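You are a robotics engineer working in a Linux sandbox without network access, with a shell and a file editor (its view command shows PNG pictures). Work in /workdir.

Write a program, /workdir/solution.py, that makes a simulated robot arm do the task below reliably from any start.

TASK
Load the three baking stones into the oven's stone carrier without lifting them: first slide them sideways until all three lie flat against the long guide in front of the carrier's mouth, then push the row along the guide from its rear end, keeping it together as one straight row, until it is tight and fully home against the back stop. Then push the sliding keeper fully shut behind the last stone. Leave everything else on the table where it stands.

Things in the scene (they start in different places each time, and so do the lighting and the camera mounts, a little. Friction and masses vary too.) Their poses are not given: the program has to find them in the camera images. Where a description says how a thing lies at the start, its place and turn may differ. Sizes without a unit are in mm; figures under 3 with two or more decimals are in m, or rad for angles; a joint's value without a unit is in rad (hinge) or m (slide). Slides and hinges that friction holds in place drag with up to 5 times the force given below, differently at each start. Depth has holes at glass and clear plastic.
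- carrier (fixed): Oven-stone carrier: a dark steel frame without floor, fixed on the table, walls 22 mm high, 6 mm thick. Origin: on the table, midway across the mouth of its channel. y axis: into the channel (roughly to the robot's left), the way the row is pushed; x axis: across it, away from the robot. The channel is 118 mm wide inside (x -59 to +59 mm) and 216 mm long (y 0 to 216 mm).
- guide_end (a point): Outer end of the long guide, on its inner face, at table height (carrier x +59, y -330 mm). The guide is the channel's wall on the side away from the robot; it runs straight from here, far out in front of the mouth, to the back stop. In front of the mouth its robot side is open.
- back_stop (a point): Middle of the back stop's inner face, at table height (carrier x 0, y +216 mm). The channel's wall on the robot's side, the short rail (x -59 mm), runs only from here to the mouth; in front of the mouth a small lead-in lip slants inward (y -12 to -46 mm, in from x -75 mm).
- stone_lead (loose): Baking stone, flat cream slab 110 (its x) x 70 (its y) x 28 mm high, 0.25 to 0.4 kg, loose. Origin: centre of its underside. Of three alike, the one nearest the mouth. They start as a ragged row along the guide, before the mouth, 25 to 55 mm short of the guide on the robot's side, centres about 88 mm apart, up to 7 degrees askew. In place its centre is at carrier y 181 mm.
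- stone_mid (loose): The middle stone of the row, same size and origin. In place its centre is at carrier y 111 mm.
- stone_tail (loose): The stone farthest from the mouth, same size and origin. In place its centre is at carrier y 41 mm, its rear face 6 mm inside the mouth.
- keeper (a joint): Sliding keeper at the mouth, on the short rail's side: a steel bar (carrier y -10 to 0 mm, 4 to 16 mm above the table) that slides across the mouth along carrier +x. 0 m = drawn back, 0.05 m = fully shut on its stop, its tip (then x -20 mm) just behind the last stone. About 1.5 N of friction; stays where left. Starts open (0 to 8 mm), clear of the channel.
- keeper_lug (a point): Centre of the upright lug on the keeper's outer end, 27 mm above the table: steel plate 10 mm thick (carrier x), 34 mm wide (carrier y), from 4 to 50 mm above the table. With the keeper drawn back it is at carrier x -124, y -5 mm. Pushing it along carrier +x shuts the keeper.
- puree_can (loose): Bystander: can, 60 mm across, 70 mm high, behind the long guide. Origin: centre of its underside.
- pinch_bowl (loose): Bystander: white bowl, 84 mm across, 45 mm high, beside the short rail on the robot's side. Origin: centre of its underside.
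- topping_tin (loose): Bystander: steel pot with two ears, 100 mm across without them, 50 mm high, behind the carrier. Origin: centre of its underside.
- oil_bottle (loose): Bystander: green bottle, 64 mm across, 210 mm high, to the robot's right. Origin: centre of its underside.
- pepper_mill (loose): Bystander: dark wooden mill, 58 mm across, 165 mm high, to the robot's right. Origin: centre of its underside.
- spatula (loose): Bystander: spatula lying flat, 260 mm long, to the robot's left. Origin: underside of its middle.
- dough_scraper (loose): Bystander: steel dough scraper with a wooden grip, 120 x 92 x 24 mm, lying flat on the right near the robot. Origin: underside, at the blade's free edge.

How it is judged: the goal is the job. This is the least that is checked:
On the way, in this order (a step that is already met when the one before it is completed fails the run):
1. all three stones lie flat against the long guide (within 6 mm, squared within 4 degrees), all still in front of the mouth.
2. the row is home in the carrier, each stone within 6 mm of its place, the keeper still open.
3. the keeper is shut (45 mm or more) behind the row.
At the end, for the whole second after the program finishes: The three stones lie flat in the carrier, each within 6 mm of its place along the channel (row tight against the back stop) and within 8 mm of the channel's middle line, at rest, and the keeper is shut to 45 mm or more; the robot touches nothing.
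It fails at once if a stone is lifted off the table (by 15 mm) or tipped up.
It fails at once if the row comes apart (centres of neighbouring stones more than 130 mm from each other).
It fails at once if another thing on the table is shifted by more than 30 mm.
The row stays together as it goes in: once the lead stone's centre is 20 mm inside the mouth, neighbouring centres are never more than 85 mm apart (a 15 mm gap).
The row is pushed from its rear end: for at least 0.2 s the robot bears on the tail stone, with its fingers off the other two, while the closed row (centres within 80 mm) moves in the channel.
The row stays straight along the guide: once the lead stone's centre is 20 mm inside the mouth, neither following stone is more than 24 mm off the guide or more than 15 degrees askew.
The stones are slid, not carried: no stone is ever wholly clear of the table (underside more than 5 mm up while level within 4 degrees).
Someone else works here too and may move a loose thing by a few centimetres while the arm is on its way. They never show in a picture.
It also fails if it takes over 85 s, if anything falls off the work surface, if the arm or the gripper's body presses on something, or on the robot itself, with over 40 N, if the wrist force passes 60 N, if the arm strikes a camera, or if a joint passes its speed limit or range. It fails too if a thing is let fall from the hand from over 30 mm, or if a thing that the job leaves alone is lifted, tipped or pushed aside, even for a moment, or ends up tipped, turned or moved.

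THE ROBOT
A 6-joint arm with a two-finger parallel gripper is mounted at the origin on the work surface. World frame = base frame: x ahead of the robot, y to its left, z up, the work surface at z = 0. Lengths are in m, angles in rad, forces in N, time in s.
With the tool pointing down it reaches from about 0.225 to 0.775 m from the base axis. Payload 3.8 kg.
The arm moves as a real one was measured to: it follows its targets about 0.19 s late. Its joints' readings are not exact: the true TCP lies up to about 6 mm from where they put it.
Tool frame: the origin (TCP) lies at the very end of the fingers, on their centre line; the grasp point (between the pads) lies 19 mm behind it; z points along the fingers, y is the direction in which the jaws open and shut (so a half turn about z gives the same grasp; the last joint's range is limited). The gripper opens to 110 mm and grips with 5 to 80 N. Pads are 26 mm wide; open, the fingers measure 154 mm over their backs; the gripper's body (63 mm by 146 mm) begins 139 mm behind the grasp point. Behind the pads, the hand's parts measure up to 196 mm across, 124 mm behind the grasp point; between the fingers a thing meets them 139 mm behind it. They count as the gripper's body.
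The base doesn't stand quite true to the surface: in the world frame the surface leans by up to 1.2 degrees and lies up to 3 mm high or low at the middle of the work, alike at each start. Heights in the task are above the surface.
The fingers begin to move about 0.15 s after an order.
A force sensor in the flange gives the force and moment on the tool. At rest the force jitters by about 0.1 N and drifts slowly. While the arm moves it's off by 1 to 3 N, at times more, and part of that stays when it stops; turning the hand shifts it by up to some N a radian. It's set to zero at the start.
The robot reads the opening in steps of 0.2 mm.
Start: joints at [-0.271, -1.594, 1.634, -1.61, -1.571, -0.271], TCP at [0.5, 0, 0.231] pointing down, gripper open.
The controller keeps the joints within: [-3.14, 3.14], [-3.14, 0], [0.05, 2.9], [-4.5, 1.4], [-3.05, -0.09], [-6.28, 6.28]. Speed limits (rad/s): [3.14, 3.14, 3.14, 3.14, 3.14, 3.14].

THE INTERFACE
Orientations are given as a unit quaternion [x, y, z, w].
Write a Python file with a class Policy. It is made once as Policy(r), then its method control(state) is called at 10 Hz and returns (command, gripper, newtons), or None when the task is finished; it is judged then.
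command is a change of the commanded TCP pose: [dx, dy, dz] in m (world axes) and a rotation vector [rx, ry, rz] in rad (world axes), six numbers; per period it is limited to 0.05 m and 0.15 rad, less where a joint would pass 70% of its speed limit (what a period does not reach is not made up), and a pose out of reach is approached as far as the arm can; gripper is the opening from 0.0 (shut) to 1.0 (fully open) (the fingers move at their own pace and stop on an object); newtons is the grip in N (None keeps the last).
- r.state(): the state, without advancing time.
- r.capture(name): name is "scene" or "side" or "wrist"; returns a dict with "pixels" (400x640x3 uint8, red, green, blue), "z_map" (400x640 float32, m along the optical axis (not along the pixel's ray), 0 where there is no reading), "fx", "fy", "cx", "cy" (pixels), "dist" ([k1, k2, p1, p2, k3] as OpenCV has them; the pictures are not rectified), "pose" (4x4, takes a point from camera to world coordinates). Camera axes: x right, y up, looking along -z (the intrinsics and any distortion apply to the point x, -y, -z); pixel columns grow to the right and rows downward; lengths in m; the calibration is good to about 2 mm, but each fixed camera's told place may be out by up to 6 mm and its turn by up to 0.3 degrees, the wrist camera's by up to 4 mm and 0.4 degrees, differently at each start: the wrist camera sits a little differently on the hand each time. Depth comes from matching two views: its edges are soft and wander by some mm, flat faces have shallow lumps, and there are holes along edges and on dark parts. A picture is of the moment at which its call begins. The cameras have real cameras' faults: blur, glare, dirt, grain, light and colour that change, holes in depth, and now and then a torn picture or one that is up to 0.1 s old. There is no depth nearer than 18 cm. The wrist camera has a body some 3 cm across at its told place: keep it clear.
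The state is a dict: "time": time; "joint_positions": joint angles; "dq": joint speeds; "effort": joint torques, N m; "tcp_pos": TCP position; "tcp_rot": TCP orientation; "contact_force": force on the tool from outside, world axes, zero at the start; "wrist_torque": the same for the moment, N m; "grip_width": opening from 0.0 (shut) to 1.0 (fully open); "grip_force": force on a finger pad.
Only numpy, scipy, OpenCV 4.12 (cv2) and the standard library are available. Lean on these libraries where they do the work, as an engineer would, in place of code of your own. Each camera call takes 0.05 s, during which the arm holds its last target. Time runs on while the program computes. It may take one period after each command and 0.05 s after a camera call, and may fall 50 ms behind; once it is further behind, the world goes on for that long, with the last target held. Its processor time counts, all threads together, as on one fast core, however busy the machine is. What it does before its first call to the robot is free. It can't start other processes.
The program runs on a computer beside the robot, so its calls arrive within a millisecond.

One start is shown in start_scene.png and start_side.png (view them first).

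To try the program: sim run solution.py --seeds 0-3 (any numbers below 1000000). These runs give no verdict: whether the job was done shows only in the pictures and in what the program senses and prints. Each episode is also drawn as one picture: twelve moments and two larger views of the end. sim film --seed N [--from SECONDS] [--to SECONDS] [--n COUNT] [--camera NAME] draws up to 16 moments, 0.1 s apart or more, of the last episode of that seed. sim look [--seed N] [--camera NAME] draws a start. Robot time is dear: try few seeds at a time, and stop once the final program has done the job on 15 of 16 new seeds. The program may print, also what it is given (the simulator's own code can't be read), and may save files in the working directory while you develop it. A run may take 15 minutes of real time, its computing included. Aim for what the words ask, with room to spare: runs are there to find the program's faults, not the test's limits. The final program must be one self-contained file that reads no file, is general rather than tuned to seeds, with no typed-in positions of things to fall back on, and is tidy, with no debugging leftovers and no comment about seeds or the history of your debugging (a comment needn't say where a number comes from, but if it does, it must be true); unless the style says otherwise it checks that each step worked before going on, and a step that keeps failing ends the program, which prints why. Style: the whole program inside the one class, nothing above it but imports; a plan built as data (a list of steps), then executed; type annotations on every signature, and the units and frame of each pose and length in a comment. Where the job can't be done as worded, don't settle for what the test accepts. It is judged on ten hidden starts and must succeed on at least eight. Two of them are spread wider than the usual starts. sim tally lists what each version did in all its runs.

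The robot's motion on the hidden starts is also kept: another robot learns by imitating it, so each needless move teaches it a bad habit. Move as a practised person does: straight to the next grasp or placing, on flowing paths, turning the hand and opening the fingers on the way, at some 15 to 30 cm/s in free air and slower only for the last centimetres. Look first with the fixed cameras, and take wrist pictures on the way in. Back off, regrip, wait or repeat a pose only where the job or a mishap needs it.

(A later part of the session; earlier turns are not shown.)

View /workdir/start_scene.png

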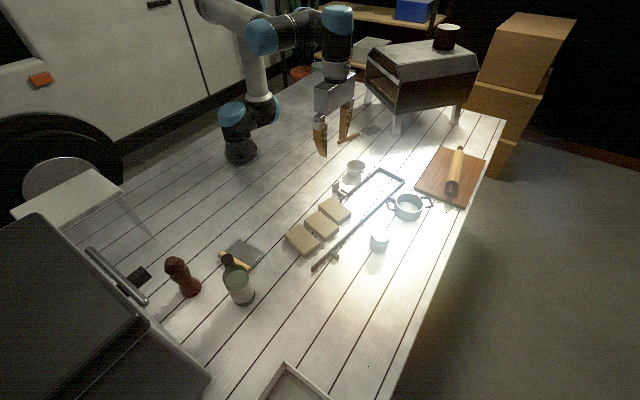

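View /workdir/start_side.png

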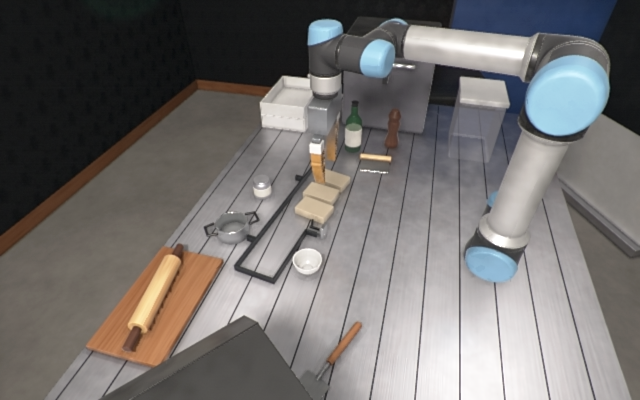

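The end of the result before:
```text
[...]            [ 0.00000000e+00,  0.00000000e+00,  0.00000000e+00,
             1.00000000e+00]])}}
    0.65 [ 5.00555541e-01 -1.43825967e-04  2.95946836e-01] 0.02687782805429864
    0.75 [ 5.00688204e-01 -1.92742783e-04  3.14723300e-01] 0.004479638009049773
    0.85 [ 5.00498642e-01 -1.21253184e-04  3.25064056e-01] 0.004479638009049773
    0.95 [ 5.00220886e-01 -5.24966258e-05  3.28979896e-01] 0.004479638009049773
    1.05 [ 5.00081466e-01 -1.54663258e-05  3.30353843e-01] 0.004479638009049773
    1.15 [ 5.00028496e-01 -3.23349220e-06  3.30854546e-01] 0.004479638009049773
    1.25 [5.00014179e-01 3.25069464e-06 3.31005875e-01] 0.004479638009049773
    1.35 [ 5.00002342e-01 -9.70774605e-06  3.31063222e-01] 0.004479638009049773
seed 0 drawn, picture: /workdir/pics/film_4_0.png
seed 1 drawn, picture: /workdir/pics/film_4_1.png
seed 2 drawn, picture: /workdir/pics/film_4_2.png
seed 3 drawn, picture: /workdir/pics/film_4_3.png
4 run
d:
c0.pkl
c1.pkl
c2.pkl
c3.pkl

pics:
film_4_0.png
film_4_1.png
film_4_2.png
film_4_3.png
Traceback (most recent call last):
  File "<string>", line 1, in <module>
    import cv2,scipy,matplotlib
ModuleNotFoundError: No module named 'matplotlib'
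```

```bash
cd /workdir; cat > viz.py <<'E'
import numpy as np,cv2,pickle,sys
def cloud(c):
    K=np.array([[c['fx'],0,c['cx']],[0,c['fy'],c['cy']],[0,0,1]])
    u,v=np.meshgrid(np.arange(640.),np.arange(400.))
    n=cv2.undistortPoints(np.stack([u,v],-1).reshape(-1,1,2),K,c['dist']).reshape(400,640,2)
    z=c['z_map']
    p=np.stack([n[...,0]*z,-n[...,1]*z,-z],-1)
    return p@c['pose'][:3,:3].T+c['pose'][:3,3]
def proj(c,P):
    K=np.array([[c['fx'],0,c['cx']],[0,c['fy'],c['cy']],[0,0,1]])
    q=(P.reshape(-1,3)-c['pose'][:3,3])@c['pose'][:3,:3]*[1,-1,-1]
    return cv2.projectPoints(q,np.zeros(3),np.zeros(3),K,c['dist'])[0].reshape(P.shape[:-1]+(2,))
def hm(c):
    P=cloud(c); h=np.clip((P[...,2]+.015)/.07,0,1)
    im=cv2.applyColorMap((h*255).astype('u1'),cv2.COLORMAP_TURBO); im[c['z_map']==0]=0
    return im
if __name__=='__main__':
  for i in sys.argv[1:]:
    d=pickle.load(open(f'd/c{i}.pkl','rb'))
    rows=[np.hstack([d[n]['pixels'][...,::-1],hm(d[n])]) for n in ('scene','side','wrist','wrist2')]
    cv2.imwrite(f'v{i}.png',np.vstack(rows))
E
python3 viz.py 0 1 2 3
```

View /workdir/v0.png

View /workdir/v1.png

View /workdir/pics/film_4_2.png

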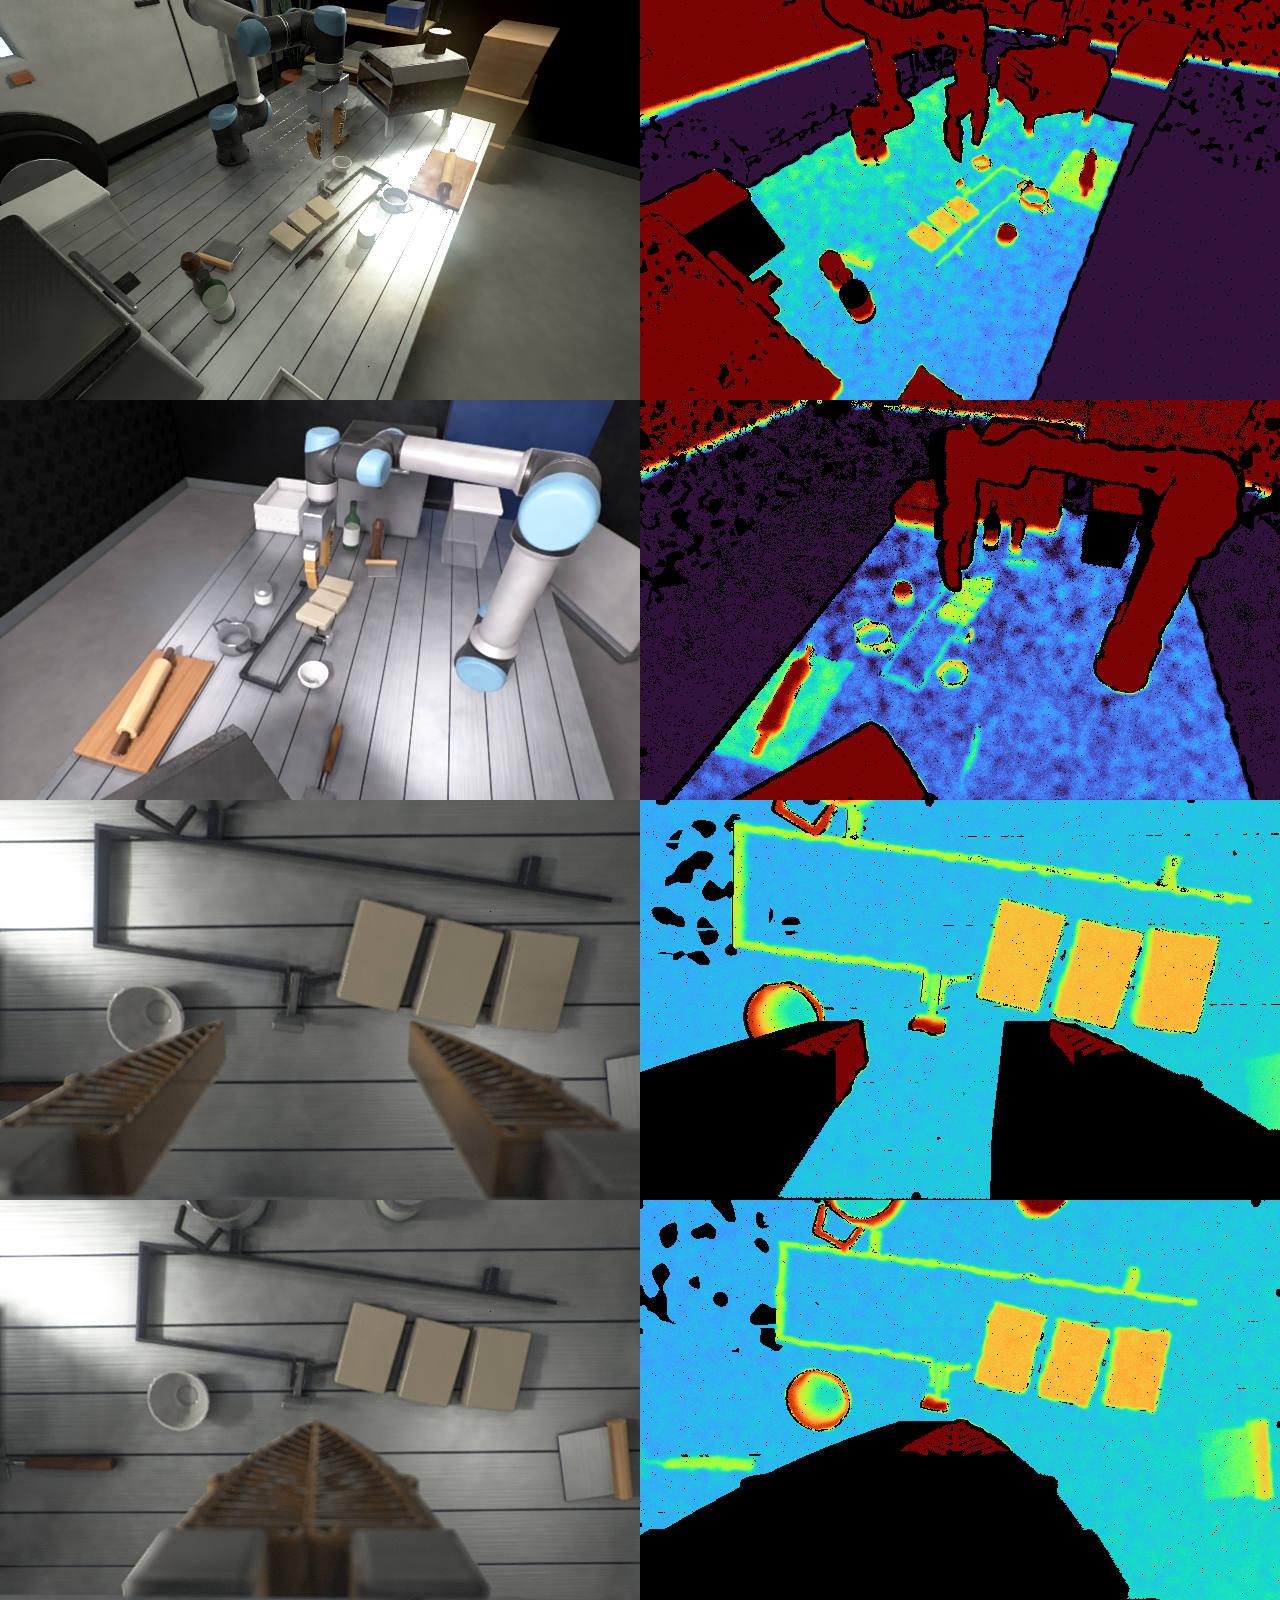

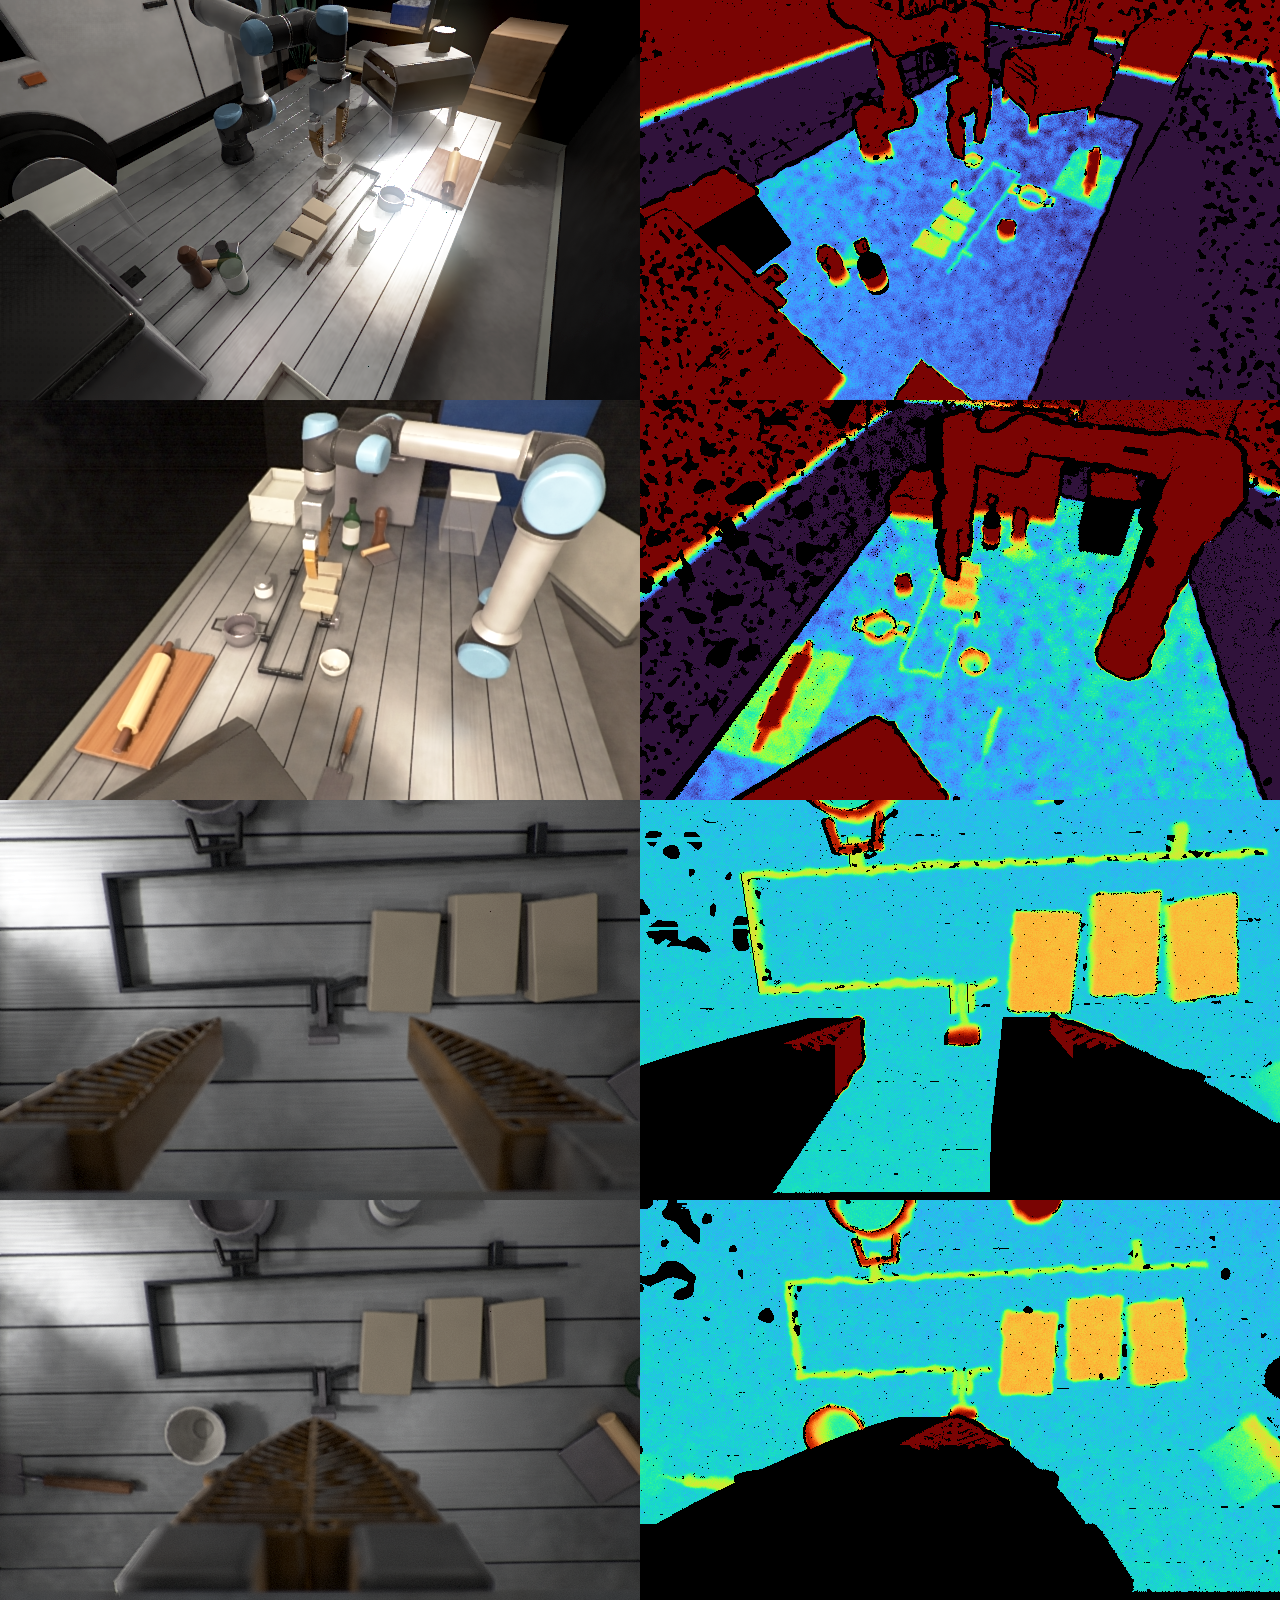

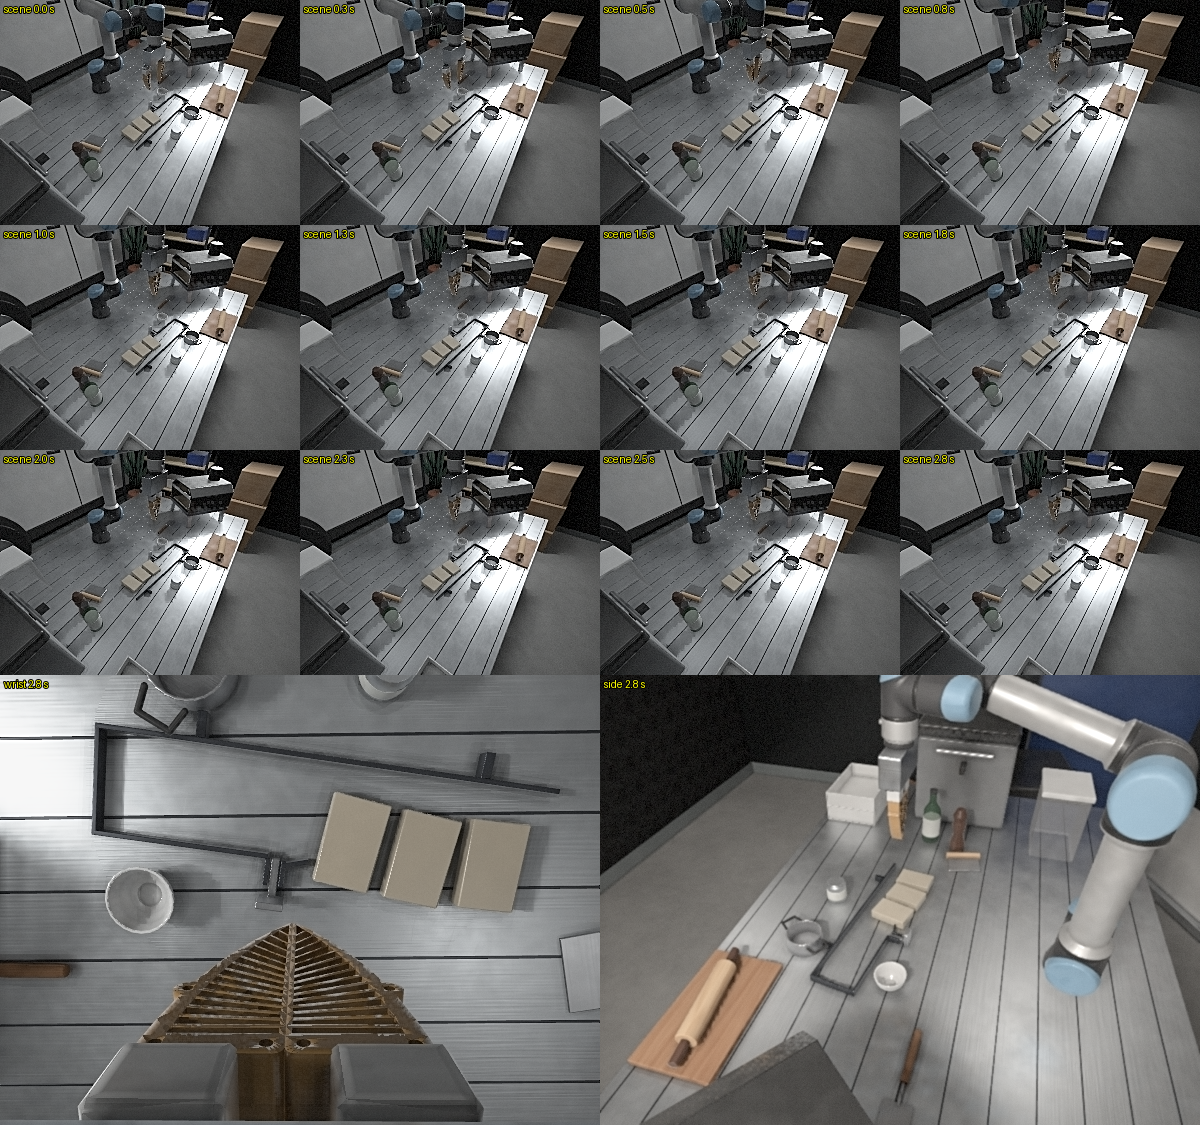

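```bash
cd /workdir; cat > g.py <<'E'
from viz import *
from scipy.spatial.transform import Rotation as R
for i in range(4):
    d=pickle.load(open(f'd/c{i}.pkl','rb'))
    for n in ('scene','side','wrist','wrist2'):
        P=cloud(d[n])[d[n]['z_map']>0]
        Q=P[(abs(P[:,2])<.03)&(P[:,0]>.25)&(P[:,0]<.75)&(abs(P[:,1])<.4)]
        A=np.c_[Q[:,0]-.5,Q[:,1],np.ones(len(Q))];k=np.ones(len(Q),bool)
        for t in (.012,.008,.005,.005):
            w=np.linalg.lstsq(A[k],Q[k,2],rcond=None)[0];k=abs(A@w-Q[:,2])<t
        print(i,n,w.round(4),(A@w-Q[:,2])[k].std().round(4))
        if n=='wrist':
            st=d['st'];F=(P-st['tcp_pos']);F=F[F[:,2]>-.03]
            for z in np.arange(-.005,.04,.005):
                for sg in (1,):
                    G=F[(abs(F[:,2]-z)<.0025)&(F[:,1]*sg>0)]
                    if len(G)>5: print('   ',round(z,3),len(G),np.percentile(G[:,0],[2,50,98]).round(4),np.percentile(G[:,1],[2,98]).round(4))
d=pickle.load(open('d/c1.pkl','rb'))
a=np.hstack([d['wrist']['pixels'][150:260,270:400,::-1],hm(d['wrist'])[150:260,270:400]])
d=pickle.load(open('d/c0.pkl','rb'))
b=np.hstack([d['wrist']['pixels'][140:250,240:370,::-1],hm(d['wrist'])[140:250,240:370]])
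cv2.imwrite('z.png',cv2.resize(np.vstack([a,b]),None,fx=5,fy=5,interpolation=cv2.INTER_CUBIC))
E
python3 g.py
```

View /workdir/z.png

```text
0 scene [-0.0093  0.0032  0.004 ] 0.0022
0 side [-0.0001 -0.0005 -0.006 ] 0.0024
0 wrist [-0.0044 -0.0048  0.0033] 0.0011
    -0.005 29 [-0.0268 -0.0097  0.0079] [0.0555 0.0631]
    0.0 23 [-0.0166 -0.0006  0.0096] [0.0546 0.0569]
    0.005 60 [-0.0322 -0.0004  0.0107] [0.0539 0.0661]
    0.01 116 [-0.0209  0.0007  0.0108] [0.0536 0.0594]
    0.015 178 [-0.0133  0.008   0.0112] [0.0535 0.0633]
    0.02 140 [-0.0147  0.0034  0.0109] [0.0534 0.0659]
    0.025 220 [-0.0176  0.0064  0.0109] [0.0534 0.0674]
    0.03 254 [-0.0173  0.0062  0.0111] [0.0535 0.069 ]
    0.035 241 [-0.0149  0.0078  0.0114] [0.0534 0.0716]
0 wrist2 [-0.0041 -0.0045  0.0034] 0.0013
1 scene [-0.0046 -0.0022 -0.0043] 0.0022
1 side [-0.0039 -0.0068  0.0031] 0.0024
1 wrist [-0.006   0.0015  0.0044] 0.0011
    -0.005 26 [-0.0214 -0.0011  0.0106] [0.0567 0.0622]
    0.0 25 [-0.0217 -0.0029  0.0111] [0.0556 0.0624]
    0.005 53 [-0.0265  0.0032  0.0125] [0.0545 0.0644]
    0.01 98 [-0.0287  0.0046  0.0129] [0.0538 0.0671]
    0.015 161 [-0.0158  0.0067  0.013 ] [0.0537 0.0636]
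    0.02 187 [-0.0136  0.007   0.0132] [0.0536 0.0658]
    0.025 198 [-0.0106  0.0095  0.0134] [0.0537 0.0681]
    0.03 207 [-0.0169  0.0068  0.0132] [0.0538 0.0703]
    0.035 248 [-0.0128  0.0101  0.0134] [0.0538 0.0722]
1 wrist2 [-0.0056  0.0017  0.0043] 0.0013
2 scene [-0.003   0.0037 -0.0014] 0.0022
2 side [-0.0059 -0.0032 -0.0048] 0.0024
2 wrist [-0.0054  0.0003  0.0045] 0.0011
    -0.005 30 [-0.0306 -0.0076  0.009 ] [0.0593 0.0701]
    0.0 21 [-0.0301 -0.0029  0.0103] [0.0584 0.07  ]
    0.005 63 [-0.0318 -0.0003  0.0112] [0.0571 0.0706]
    0.01 116 [-0.0254  0.0025  0.0116] [0.0567 0.0664]
    0.015 162 [-0.0174  0.0048  0.012 ] [0.0566 0.0659]
    0.02 164 [-0.0194  0.0058  0.0117] [0.0566 0.0681]
    0.025 212 [-0.0138  0.0086  0.0115] [0.0562 0.071 ]
    0.03 213 [-0.0197  0.0077  0.0118] [0.056  0.0723]
    0.035 252 [-0.0134  0.0088  0.0121] [0.0562 0.0751]
2 wrist2 [-0.0057  0.0004  0.0047] 0.0013
3 scene [-0.0092  0.0052  0.0057] 0.0022
3 side [-0.0092 -0.0004 -0.0026] 0.0024
3 wrist [-0.0056  0.0042  0.0032] 0.0011
    -0.005 15 [-0.03   -0.0099  0.0058] [0.0557 0.0638]
    0.0 27 [-0.0239  0.0001  0.0109] [0.0539 0.0613]
    0.005 66 [-0.0258  0.0018  0.0109] [0.0527 0.0609]
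    0.01 126 [-0.0211  0.0003  0.0108] [0.0528 0.0599]
    0.015 174 [-0.0211  0.0032  0.011 ] [0.0528 0.0619]
    0.02 188 [-0.0148  0.0038  0.0112] [0.0529 0.0641]
    0.025 226 [-0.0161  0.0082  0.0111] [0.053  0.0671]
    0.03 214 [-0.0171  0.0073  0.011 ] [0.0529 0.0693]
    0.035 262 [-0.0171  0.0075  0.0112] [0.0531 0.0704]
3 wrist2 [-0.0053  0.0043  0.003 ] 0.0013
```

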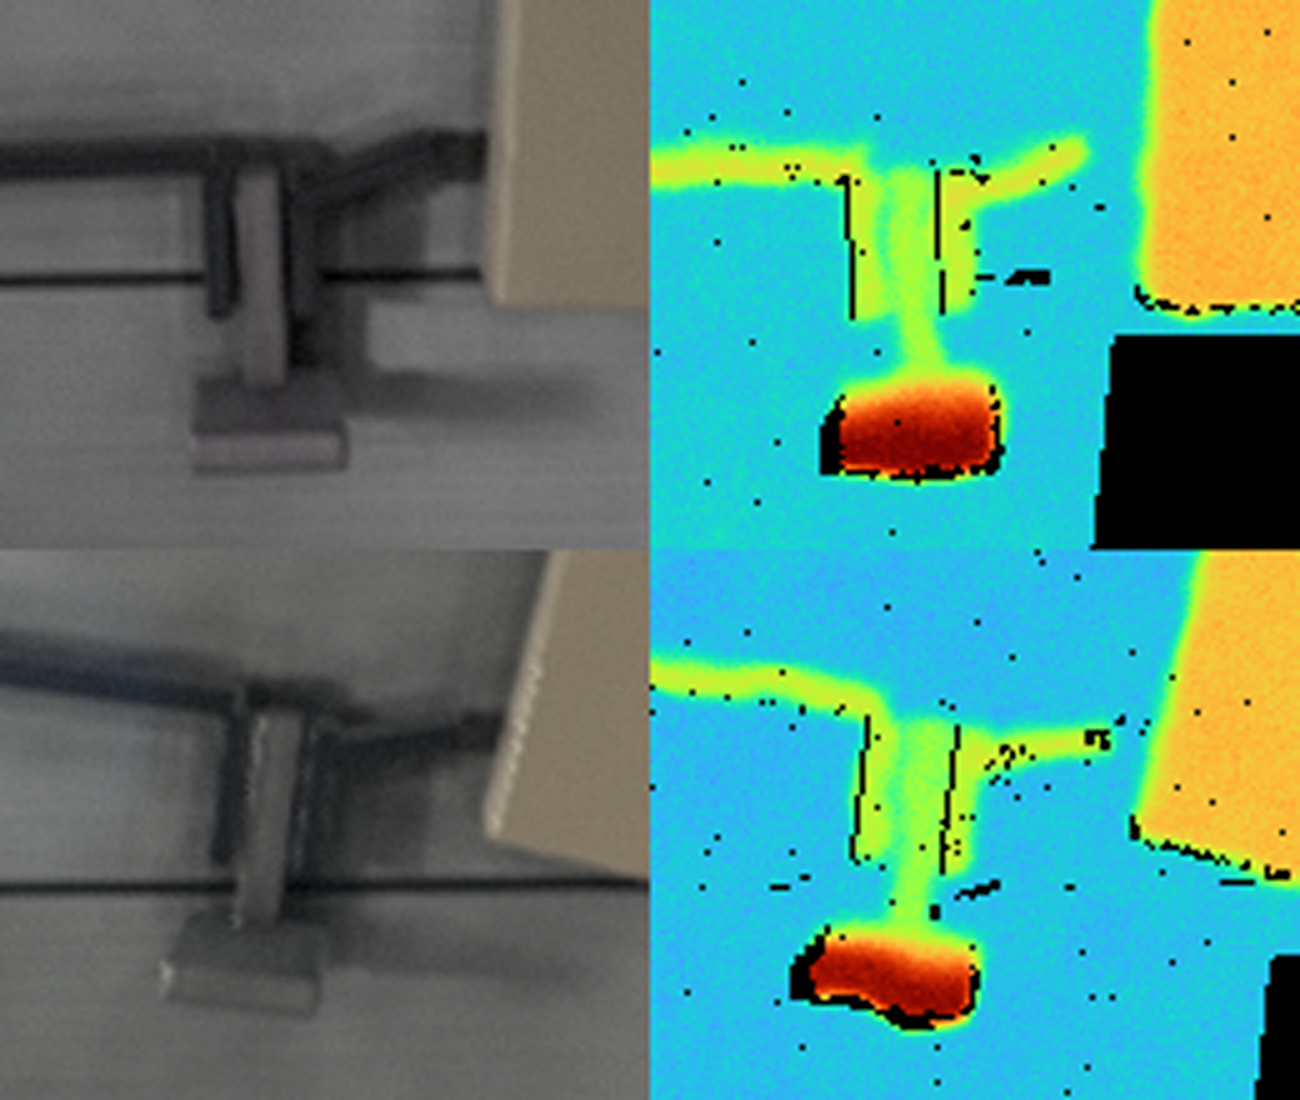

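```bash
cd /workdir; cat > solution.py <<'E'
from typing import Any, Generator, Iterator, Optional

import cv2
import numpy as np
from scipy.interpolate import BSpline
from scipy.ndimage import map_coordinates
from scipy.optimize import minimize


class Policy:
    """Slides three baking stones into their carrier and shuts the keeper behind them.

    The job is five pushes, each a curved approach that runs on into a straight stroke,
    ended by the force of the stop it meets.

    Lengths are in m, angles in rad, forces in N, times in s. Unless marked "world",
    everything is in the carrier frame: origin on the table in the middle of the mouth,
    x towards the guide, y into the channel, z up from the table.
    A hand pose is [x, y, z, turn] of the TCP, fingers down; at turn 0 the jaws open along y
    and the wrist camera is on the +x side. A flat pose is [x, y, yaw].
    """

    # The scene (m, carrier frame).
    GUIDE_X = 0.059
    BACK_Y = 0.216
    WALL_HEIGHT = 0.022
    WALL_LINES = (((0.062, -0.330), (0.062, 0.219)),  # centre lines: guide, back stop, rail
                  ((-0.062, 0.219), (0.062, 0.219)),
                  ((-0.062, 0.0), (-0.062, 0.219)))
    STONE_HALF = np.array([0.055, 0.035])
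    STONE_HEIGHT = 0.028
    SEATED_X = 0.004  # a stone's centre when it lies against the guide
    HOME_Y = 0.041  # the tail stone's centre when the row is home
    LUG_FACE = np.array([-0.129, -0.005])  # middle of the lug's outer face, keeper drawn back
    LUG_HEIGHT = 0.050
    KEEPER_TRAVEL = 0.050

    # The hand (m).
    FULL_OPENING = 0.110
    FINGER_HALF = 0.013  # from the TCP to the flank of the fingers, which does the pushing
    STANDOFF = 0.022  # gap kept to a face while the fingers line up behind it

    # Motion.
    PERIOD = 0.1  # s
    FREE_SPEED = 0.25  # m/s
    SLIDE_SPEED = 0.10  # m/s
    TOUCH_SPEED = 0.012  # m/s
    ACCELERATION = 0.6  # m/s^2
    TURN_LENGTH = 0.16  # m of path that one rad of turn counts for
    TOUCH_ZONE = 0.006  # m before the expected stop in which the stroke is slow
    OVERRUN = 0.012  # m past the expected stop at which a stroke gives up
    ATTEMPTS = 3

    def __init__(self, r: Any) -> None:
        self.r = r
        self.state: dict = {}
        self.frame = np.eye(4)  # carrier -> world, as the wrist camera sees it
        self.carrier: dict = {}  # camera name -> the carrier's flat pose in the world
        self.stones = np.zeros((3, 3))  # flat poses of lead, mid and tail
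        self.keeper = 0.0  # m of travel
        self.target = np.zeros(4)  # commanded hand pose
        self.speed = 0.0
        self.opening = self.FULL_OPENING
        side = dict(axis=0, turn=0.0, height=0.012, opening=0.036, force=9.0)
        self.plan = [
            dict(side, name="square the lead stone", kind="stone", stone=0),
            dict(side, name="square the middle stone", kind="stone", stone=1),
            dict(side, name="square the tail stone", kind="stone", stone=2),
            dict(name="push the row home", kind="row", stone=2, axis=1,
                 turn=np.radians(88.5), height=0.012, opening=0.050, force=18.0),
            dict(name="shut the keeper", kind="keeper", axis=0,
                 turn=0.0, height=0.032, opening=0.0, force=14.0),
        ]
        self.commands = self._execute()

    def control(self, state: dict) -> Optional[tuple]:
        self.state = state
        return next(self.commands, None)

    def _execute(self) -> Iterator[tuple]:
        self._survey()
        for step in self.plan:
            yield from self._push(step)
        back = self.target + [-0.025, 0, 0, 0]
        yield from self._follow(np.array([self.target, back, back + [0, 0, 0.07, 0]]))
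        for _ in range(4):
            yield self._command(self.target)
        self._look()

    def _stroke(self, step: dict) -> tuple[np.ndarray, np.ndarray]:
        """Hand poses at which the fingers meet the thing, and at which it meets its stop."""
        axis = step["axis"]
        if step["kind"] == "keeper":
            first = self.LUG_FACE + [self.keeper, 0.0]
            last = self.LUG_FACE + [self.KEEPER_TRAVEL, 0.0]
        else:
            x, y, yaw = self.stones[step["stone"]]
            reach = self.STONE_HALF[axis] + self.STONE_HALF[1 - axis] * abs(np.sin(yaw))
            if step["kind"] == "stone":
                first = [x - reach, y]
                last = [self.SEATED_X - self.STONE_HALF[0], y]
            else:
                first = [0.0, y - reach]
                last = [0.002, self.HOME_Y - self.STONE_HALF[1]]
        poses = np.array([[*p, step["height"], step["turn"]] for p in (first, last)])
        poses[:, axis] -= self.FINGER_HALF
        return poses[0], poses[1]

    def _route(self, step: dict, start: np.ndarray, came: Optional[dict]) -> np.ndarray:
        """Control points (hand poses) of the curve from start to just behind the thing."""
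        touch = self._stroke(step)[0]
        ahead = np.eye(4)[step["axis"]]
        behind = touch - self.STANDOFF * ahead
        end = touch - 0.004 * ahead
        over = np.array([*behind[:2], 0.085 if step["kind"] == "keeper" else 0.06, behind[3]])
        if came is None:
            return np.array([start, over + [0, 0, 0.03, 0], behind, end])
        if came["kind"] == step["kind"] == "stone":
            lane = min(behind[0], start[0] - self.STANDOFF)
            return np.array([start, [lane, *start[1:]], [lane, *behind[1:]], end])
        clear = start - 0.012 * np.eye(4)[came["axis"]]
        return np.array([start, clear + [0, 0, 0.01, 0], [*clear[:2], over[2], clear[3]], over, behind, end])

    def _curve(self, points: np.ndarray, end_speed: float) -> tuple:
        """The spline over the control points, its length so far (m) and speed limit (m/s)."""
        knots = np.r_[0, 0, np.linspace(0, 1, len(points) - 1), 1, 1]
        share = np.linspace(0, 1, 200)
        poses = BSpline(knots, points, 2)(share)
        legs = np.diff(poses * [1, 1, 1, self.TURN_LENGTH], axis=0)
        spans = np.linalg.norm(legs, axis=1) + 1e-9
        length = np.r_[0, np.cumsum(spans)]
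        bend = np.linalg.norm(np.diff(legs / spans[:, None], axis=0), axis=1) / spans[1:]
        limit = np.r_[self.FREE_SPEED, np.sqrt(1.5 * self.ACCELERATION / (bend + 1e-6)), end_speed]
        reserve = np.minimum(limit, self.FREE_SPEED) ** 2 + 2 * self.ACCELERATION * length
        limit = np.sqrt(np.minimum.accumulate(reserve[::-1])[::-1] - 2 * self.ACCELERATION * length + 1e-9)
        return share, poses, length, limit

    def _advance(self, points: np.ndarray, done: float, end_speed: float) -> tuple[float, np.ndarray]:
        share, poses, length, limit = self._curve(points, end_speed)
        at = np.interp(done, share, length)
        for _ in range(5):
            self.speed = max(0.02, min(self.speed + self.ACCELERATION * self.PERIOD / 5, np.interp(at, length, limit)))
            at += self.speed * self.PERIOD / 5
        return float(np.interp(at, length, share)), np.array([np.interp(at, length, c) for c in poses.T])

    def _follow(self, points: np.ndarray) -> Iterator[tuple]:
        done = 0.0
        while done < 1.0:
            done, pose = self._advance(points, done, 0.0)
            yield self._command(pose)

    def _push(self, step: dict) -> Generator[tuple, None, bool]:
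        i = self.plan.index(step)
        came = self.plan[i - 1] if i else None
        start, done = self.target.copy(), 0.0
        self.speed = 0.0
        k = 0
        while done < 1.0:
            k += 1
            if k % 3 == 0:
                self._look()
            if done > 0.1:
                self.opening = step["opening"]
            done, pose = self._advance(self._route(step, start, came), done, self.SLIDE_SPEED * 0.7)
            yield self._command(pose)
        axis = step["axis"]
        first, last = self.target.copy(), self._stroke(step)[1]
        rest = self._force()
        while True:
            left = last[axis] - self.target[axis]
            load = (rest - self._force())[axis]
            if load > step["force"] or left < -self.OVERRUN:
                break
            brake = np.sqrt(self.ACCELERATION * max(left - self.TOUCH_ZONE, 0.0))
            self.speed = max(self.TOUCH_SPEED, min(self.SLIDE_SPEED, self.speed + self.ACCELERATION * self.PERIOD, brake, (left - self.TOUCH_ZONE) / self.PERIOD))
            pose = self.target + (last - first) / (last - first)[axis] * self.speed * self.PERIOD
            yield self._command(pose)
        print(step["name"], "stop", (self._hand() - last).round(4), load)
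        if step["kind"] == "stone":
            self.stones[step["stone"], [0, 2]] = self.SEATED_X, 0.0
        yield self._command(self.target - 0.004 * np.eye(4)[axis])
        return True

    def _command(self, pose: np.ndarray) -> tuple:
        """The order that takes the commanded hand pose to pose."""
        change = pose - self.target
        self.target = pose
        move = self.frame[:3, :3] @ change[:3]
        return [*move, 0.0, 0.0, change[3]], self.opening / self.FULL_OPENING, 20.0

    def _force(self) -> np.ndarray:
        """Force on the hand (N, carrier axes)."""
        return self.state["contact_force"] @ self.frame[:3, :3]

    def _hand(self) -> np.ndarray:
        """The hand pose that the joints report."""
        position = (self.state["tcp_pos"] - self.frame[:3, 3]) @ self.frame[:3, :3]
        qx, qy = self.state["tcp_rot"][:2]
        turn = -2 * np.arctan2(qx, qy) - self.carrier["wrist"][2]
        return np.array([*position, (turn + np.pi) % (2 * np.pi) - np.pi])

    # ---------------------------------------------------------------- seeing

    def _survey(self) -> None:
        views = {name: self._view(name) for name in ("scene", "side", "wrist")}
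        rough = self._search_carrier([views["scene"], views["side"]])
        for name, view in views.items():
            self.carrier[name], q = self._fit_carrier(view, rough)
            print(name, self.carrier[name].round(4), round(q, 2))
        self.frame = self._on_table(views["wrist"], self.carrier["wrist"])
        found = self._find_stones(views["wrist"], self.carrier["wrist"])
        self.stones = np.array(found)[:, :3]
        print(np.array(found).round(4))
        self.target = self._hand()

    def _look(self) -> None:
        found = self._find_stones(self._view("wrist"), self.carrier["wrist"])
        print(round(self.state["time"], 2), (self._hand() * 1000).round(), (np.array(found) * [1000, 1000, 57.3, 100]).round().tolist() if found else None)

    def _view(self, name: str) -> dict:
        """A picture, with its camera matrix and the table's plane z = a x + b y + c (m, world)."""
        view = dict(self.r.capture(name))
        view["K"] = np.array([[view["fx"], 0, view["cx"]], [0, view["fy"], view["cy"]], [0, 0, 1]])
        view["pose"] = view["pose"] @ np.diag([1.0, -1.0, -1.0, 1.0])
        rows, columns = 6 * np.array(np.nonzero(view["z_map"][::6, ::6]))
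        rays = cv2.undistortPoints(np.c_[columns, rows].astype(float)[:, None], view["K"], view["dist"])[:, 0]
        points = np.c_[rays, np.ones(len(rays))] * view["z_map"][rows, columns, None]
        points = points @ view["pose"][:3, :3].T + view["pose"][:3, 3]
        points = points[(np.abs(points - [0.5, 0.0, 0.0]) < [0.3, 0.45, 0.022]).all(axis=1)]
        terms = np.c_[points[:, :2], np.ones(len(points))]
        plane = np.array([0.0, 0.0, np.median(points[:, 2])])
        for band in (0.010, 0.006, 0.004):
            near = np.abs(terms @ plane - points[:, 2]) < band
            plane = np.linalg.lstsq(terms[near], points[near, 2], rcond=None)[0]
        view["plane"] = plane
        return view

    @staticmethod
    def _on_table(view: dict, flat: np.ndarray) -> np.ndarray:
        """The frame (4x4, to world) that lies on the view's table at a flat world pose."""
        a, b, c = view["plane"]
        up = np.array([-a, -b, 1.0]) / np.linalg.norm([a, b, 1.0])
        along = np.cross(up, [np.cos(flat[2]), np.sin(flat[2]), 0.0])
        along /= np.linalg.norm(along)
        frame = np.eye(4)
        frame[:3] = np.c_[np.cross(along, up), along, up, [flat[0], flat[1], a * flat[0] + b * flat[1] + c]]
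        return frame

    def _heights(self, view: dict, flat: np.ndarray, level: float, area: tuple, cell: float) -> np.ndarray:
        """Height (m) of what the camera sees through each cell of a level grid; NaN if unseen.

        The grid lies level m above the table and covers area = (x0, y0, x1, y1) in the frame
        at the flat world pose; its rows run along y and its columns along x.
        """
        to_camera = np.linalg.inv(view["pose"]) @ self._on_table(view, flat)
        grid = to_camera[:3] @ np.array([[cell, 0, area[0]], [0, cell, area[1]], [0, 0, level], [0, 0, 1]])
        size = (round((area[2] - area[0]) / cell), round((area[3] - area[1]) / cell))
        u, v = cv2.initUndistortRectifyMap(view["K"], view["dist"], np.linalg.inv(grid), np.eye(3), size, cv2.CV_32FC1)
        seen = cv2.remap(view["z_map"], u, v, cv2.INTER_NEAREST)
        depth = grid[2, 0] * np.arange(size[0]) + grid[2, 1] * np.arange(size[1])[:, None] + grid[2, 2]
        slant = np.hypot(*[grid[i, 0] * np.arange(size[0]) + grid[i, 1] * np.arange(size[1])[:, None] + grid[i, 2] for i in (0, 1)])
        eye = np.linalg.inv(to_camera)[2, 3]
        heights = eye - (eye - level) * seen / depth
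        return np.where((seen > 0) & (slant < 1.4 * depth), heights, np.nan).astype(np.float32)

    @staticmethod
    def _placed(points: np.ndarray, flat: np.ndarray) -> np.ndarray:
        """Points [x, y] (m) given in the frame at a flat pose, in that pose's parent frame."""
        cos, sin = np.cos(flat[2]), np.sin(flat[2])
        return points @ np.array([[cos, sin], [-sin, cos]]) + flat[:2]

    def _search(self, image: np.ndarray, area: tuple, cell: float, shape: tuple, yaws: np.ndarray) -> np.ndarray:
        """Score of a shape (points, weights) at each yaw and each cell of the image."""
        points, weights = shape
        scores = []
        for yaw in yaws:
            cells = np.round(self._placed(points, np.array([0, 0, yaw])) / cell).astype(int)
            corner = np.minimum(cells.min(axis=0), 0)
            kernel = np.zeros((np.maximum(cells.max(axis=0), 0) - corner + 1)[::-1], np.float32)
            np.add.at(kernel, tuple((cells - corner).T[::-1]), weights)
            scores.append(cv2.filter2D(image, -1, kernel, anchor=tuple(map(int, -corner)), borderType=cv2.BORDER_CONSTANT))
        return np.array(scores)

    def _refine(self, image: np.ndarray, area: tuple, cell: float, shape: tuple, flat: np.ndarray) -> tuple[np.ndarray, float]:
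        """The flat pose near flat at which a shape (points, weights) scores best, and that score."""
        points, weights = shape
        unit = np.array([0.001, 0.001, 0.001 / np.abs(points).max()])

        def cost(change: np.ndarray) -> float:
            cells = (self._placed(points, flat + change * unit) - area[:2]) / cell
            return -float(map_coordinates(image, cells.T[::-1], order=1) @ weights)

        best = minimize(cost, np.zeros(3), method="Nelder-Mead", options=dict(
            initial_simplex=3 * np.vstack([np.zeros(3), np.eye(3)]), xatol=0.2, fatol=1.0, maxfev=120))
        return flat + best.x * unit, -best.fun

    @staticmethod
    def _outline(lines: Any, profile: tuple) -> tuple[np.ndarray, np.ndarray]:
        """A shape: weighted points along lines, at each (offset to the left in m, weight) of profile."""
        points, weights = [], []
        for start, end in np.asarray(lines):
            length = np.linalg.norm(end - start)
            left = (end - start)[::-1] * [-1, 1] / length
            for offset, weight in profile:
                points.append(np.linspace(start, end, round(length / 0.003)) + offset * left)
                weights.append(np.full(len(points[-1]), weight))
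        weights = np.concatenate(weights)
        return np.vstack(points), weights / weights[weights > 0].sum()

    def _wall_image(self, view: dict, flat: np.ndarray, area: tuple, cell: float, blur: float) -> np.ndarray:
        heights = self._heights(view, flat, 0.8 * self.WALL_HEIGHT, area, cell)
        known = (heights < 0.04).astype(np.float32)
        image = np.clip(np.nan_to_num(heights) / self.WALL_HEIGHT, -0.2, 1.0) * known
        smooth = cv2.GaussianBlur(np.dstack([image, known]), (0, 0), blur / cell)
        return smooth[..., 0] / np.maximum(smooth[..., 1], 0.3)

    def _search_carrier(self, views: list) -> np.ndarray:
        area, cell = (0.25, -0.55, 0.90, 0.55), 0.005
        image = sum(self._wall_image(view, np.zeros(3), area, cell, 0.005) for view in views)
        yaws = np.radians(np.arange(-36, 37, 2))
        shape = self._outline(self.WALL_LINES, ((0, 1), (-0.018, -0.5), (0.018, -0.5)))
        scores = self._search(image, area, cell, shape, yaws)
        k, row, column = np.unravel_index(scores.argmax(), scores.shape)
        return np.array([area[0] + column * cell, area[1] + row * cell, yaws[k]])

    def _fit_carrier(self, view: dict, rough: np.ndarray) -> tuple[np.ndarray, float]:
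        area, cell = (-0.12, -0.39, 0.12, 0.28), 0.002
        flat = np.zeros(3)
        for blur in (0.007, 0.0025):
            image = self._wall_image(view, rough, area, cell, blur)
            shape = self._outline(self.WALL_LINES, ((0, 1), (-0.008 - 2 * blur, -0.5), (0.008 + 2 * blur, -0.5)))
            flat, score = self._refine(image, area, cell, shape, flat)
        return np.array([*self._placed(flat[:2], rough), rough[2] + flat[2]]), score

    def _find_stones(self, view: dict, carrier: np.ndarray) -> list:
        area, cell = (-0.20, -0.44, 0.10, 0.26), 0.0025
        heights = self._heights(view, carrier, self.STONE_HEIGHT, area, cell)
        image = np.where(heights < 0.04, np.clip((heights - 0.022) / 0.005, -1, 1), 0).astype(np.float32)
        image = cv2.GaussianBlur(image, (0, 0), 0.002 / cell)
        corners = self.STONE_HALF * [[-1, -1], [1, -1], [1, 1], [-1, 1]]
        sides = np.stack([corners, np.roll(corners, -1, axis=0)], axis=1)
        yaws = np.radians(np.arange(-24, 25, 6))
        scores = self._search(image, area, cell, self._outline(sides, ((0.005, 1), (0.014, 1), (0.025, 1), (-0.004, -1))), yaws)
        edge = self._outline(sides, ((0.004, 1), (-0.002, -1)))
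        found = []
        for _ in range(3):
            k, row, column = np.unravel_index(scores.argmax(), scores.shape)
            if scores[k, row, column] < 0.6:
                break
            flat, score = self._refine(image, area, cell, edge, np.array([area[0] + column * cell, area[1] + row * cell, yaws[k]]))
            found.append([*flat, score / 2])
            scores[:, max(row - 26, 0):row + 27] = 0
        return sorted(found, key=lambda f: -f[1])
E
cat > off.py <<'E'
import pickle,sys,time,numpy as np,cv2
cv2.setNumThreads(1)
np.set_printoptions(suppress=True,linewidth=200)
from solution import Policy
class Rb:
    def __init__(s,d): s.d=d
    def capture(s,n): return s.d[n]
for i in range(4):
    d=pickle.load(open(f'd/c{i}.pkl','rb'))
    p=Policy(Rb(d)); p.state=d['st']; t=time.process_time(); p._survey(); print('t',time.process_time()-t, p.target)
    for n in ('wrist','wrist2','scene','side'):
        t=time.process_time();f=p._find_stones(p._view(n),p.carrier[n.rstrip('2')])
        print(n,(np.array(f)*[1000,1000,57.3,100]).round(1).tolist() if f else None,time.process_time()-t)
E
OMP_NUM_THREADS=1 python3 off.py
```

```text
scene [ 0.5672  0.0214 -0.1394] 0.45
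side [ 0.58    0.0191 -0.1395] 0.34
wrist [ 0.5702  0.0211 -0.1396] 0.71
[[-0.032  -0.0931 -0.1109  0.6749]
 [-0.0388 -0.1807 -0.0975  0.6284]
 [-0.0355 -0.2673  0.0417  0.6096]]
t 0.16580767200000002 [-0.06731066 -0.0317653   0.22788034  0.13958728]
wrist [[-32.0, -93.1, -6.4, 67.5], [-38.8, -180.7, -5.6, 62.8], [-35.5, -267.3, 2.4, 61.0]] 0.03301832100000002
wrist2 [[-32.3, -93.4, -5.7, 63.2], [-39.6, -181.1, -5.2, 59.1], [-35.4, -267.8, 2.3, 60.8]] 0.02984864399999998
scene [[-28.8, -96.3, -8.4, 44.6], [-34.8, -183.9, -3.8, 35.2], [-34.3, -271.8, 0.7, 44.6]] 0.031019674000000053
side [[-35.2, -92.9, -6.8, 34.8], [-46.3, -261.5, 22.5, 19.9]] 0.029121873999999992
scene [0.5564 0.0009 0.0328] 0.47
side [0.5614 0.0029 0.0292] 0.38
wrist [0.5596 0.0052 0.0446] 0.7
[[-0.0442 -0.0951 -0.0815  0.667 ]
 [-0.0286 -0.1835  0.0029  0.6731]
 [-0.0365 -0.269   0.1236  0.6236]]
t 0.15732615000000005 [-0.06112264 -0.00208655  0.22670687 -0.04462257]
wrist [[-44.2, -95.1, -4.7, 66.7], [-28.6, -183.5, 0.2, 67.3], [-36.5, -269.0, 7.1, 62.4]] 0.03039261400000015
wrist2 [[-44.8, -95.0, -4.3, 65.0], [-29.0, -182.6, 0.5, 61.4], [-37.3, -268.5, 5.8, 63.7]] 0.02815385299999984
scene [[-41.6, -97.4, -6.9, 39.7], [-30.1, -186.4, 0.5, 46.4], [-36.1, -271.6, 6.2, 47.8]] 0.026799181000000116
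side [[-46.6, -90.3, -3.4, 26.6], [-29.3, -181.2, 9.0, 21.4]] 0.02631341900000006
scene [0.5592 0.0613 0.0905] 0.38
side [0.5561 0.0573 0.092 ] 0.42
wrist [0.5548 0.0663 0.1047] 0.71
[[-0.0309 -0.0921 -0.0072  0.6508]
 [-0.0302 -0.1818 -0.1135  0.6742]
 [-0.0456 -0.2685 -0.0111  0.6401]]
t 0.14591862 [-0.06265673 -0.05996661  0.22665123 -0.10471503]
wrist [[-30.9, -92.1, -0.4, 65.1], [-30.2, -181.8, -6.5, 67.4], [-45.6, -268.5, -0.6, 64.0]] 0.027769712000000002
wrist2 [[-31.6, -92.1, -0.9, 63.7], [-31.4, -180.6, -7.3, 66.1], [-46.0, -267.7, -0.9, 60.8]] 0.028825584000000015
scene [[-28.8, -95.9, -1.5, 39.2], [-29.7, -186.2, -8.4, 40.2], [-42.2, -273.3, 0.4, 48.5]] 0.028186263000000045
side [[-27.9, -92.4, -5.2, 33.3]] 0.024943838999999857
scene [ 0.5605  0.0512 -0.1785] 0.41
side [ 0.5572  0.0496 -0.1779] 0.37
wrist [ 0.5583  0.0522 -0.1578] 0.73
[[-0.0272 -0.0934  0.0486  0.5906]
 [-0.034  -0.1818 -0.1158  0.4846]
 [-0.0271 -0.2723 -0.0849  0.5982]]
t 0.15029375000000011 [-0.05079742 -0.05999853  0.2279009   0.15784885]
wrist [[-27.2, -93.4, 2.8, 59.1], [-34.0, -181.8, -6.6, 48.5], [-27.1, -272.3, -4.9, 59.8]] 0.02743077100000013
wrist2 [[-27.9, -93.2, 3.4, 52.2], [-34.2, -180.3, -7.2, 56.5], [-27.9, -272.0, -4.6, 58.0]] 0.02745183200000012
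scene [[-24.8, -97.5, 3.7, 36.5], [-30.7, -186.5, -4.4, 41.2], [-22.2, -278.8, -4.9, 40.0]] 0.02784037099999992
side [[-31.7, -85.0, 5.0, 36.7], [-26.0, -266.2, -6.0, 27.5]] 0.026574191000000136
```

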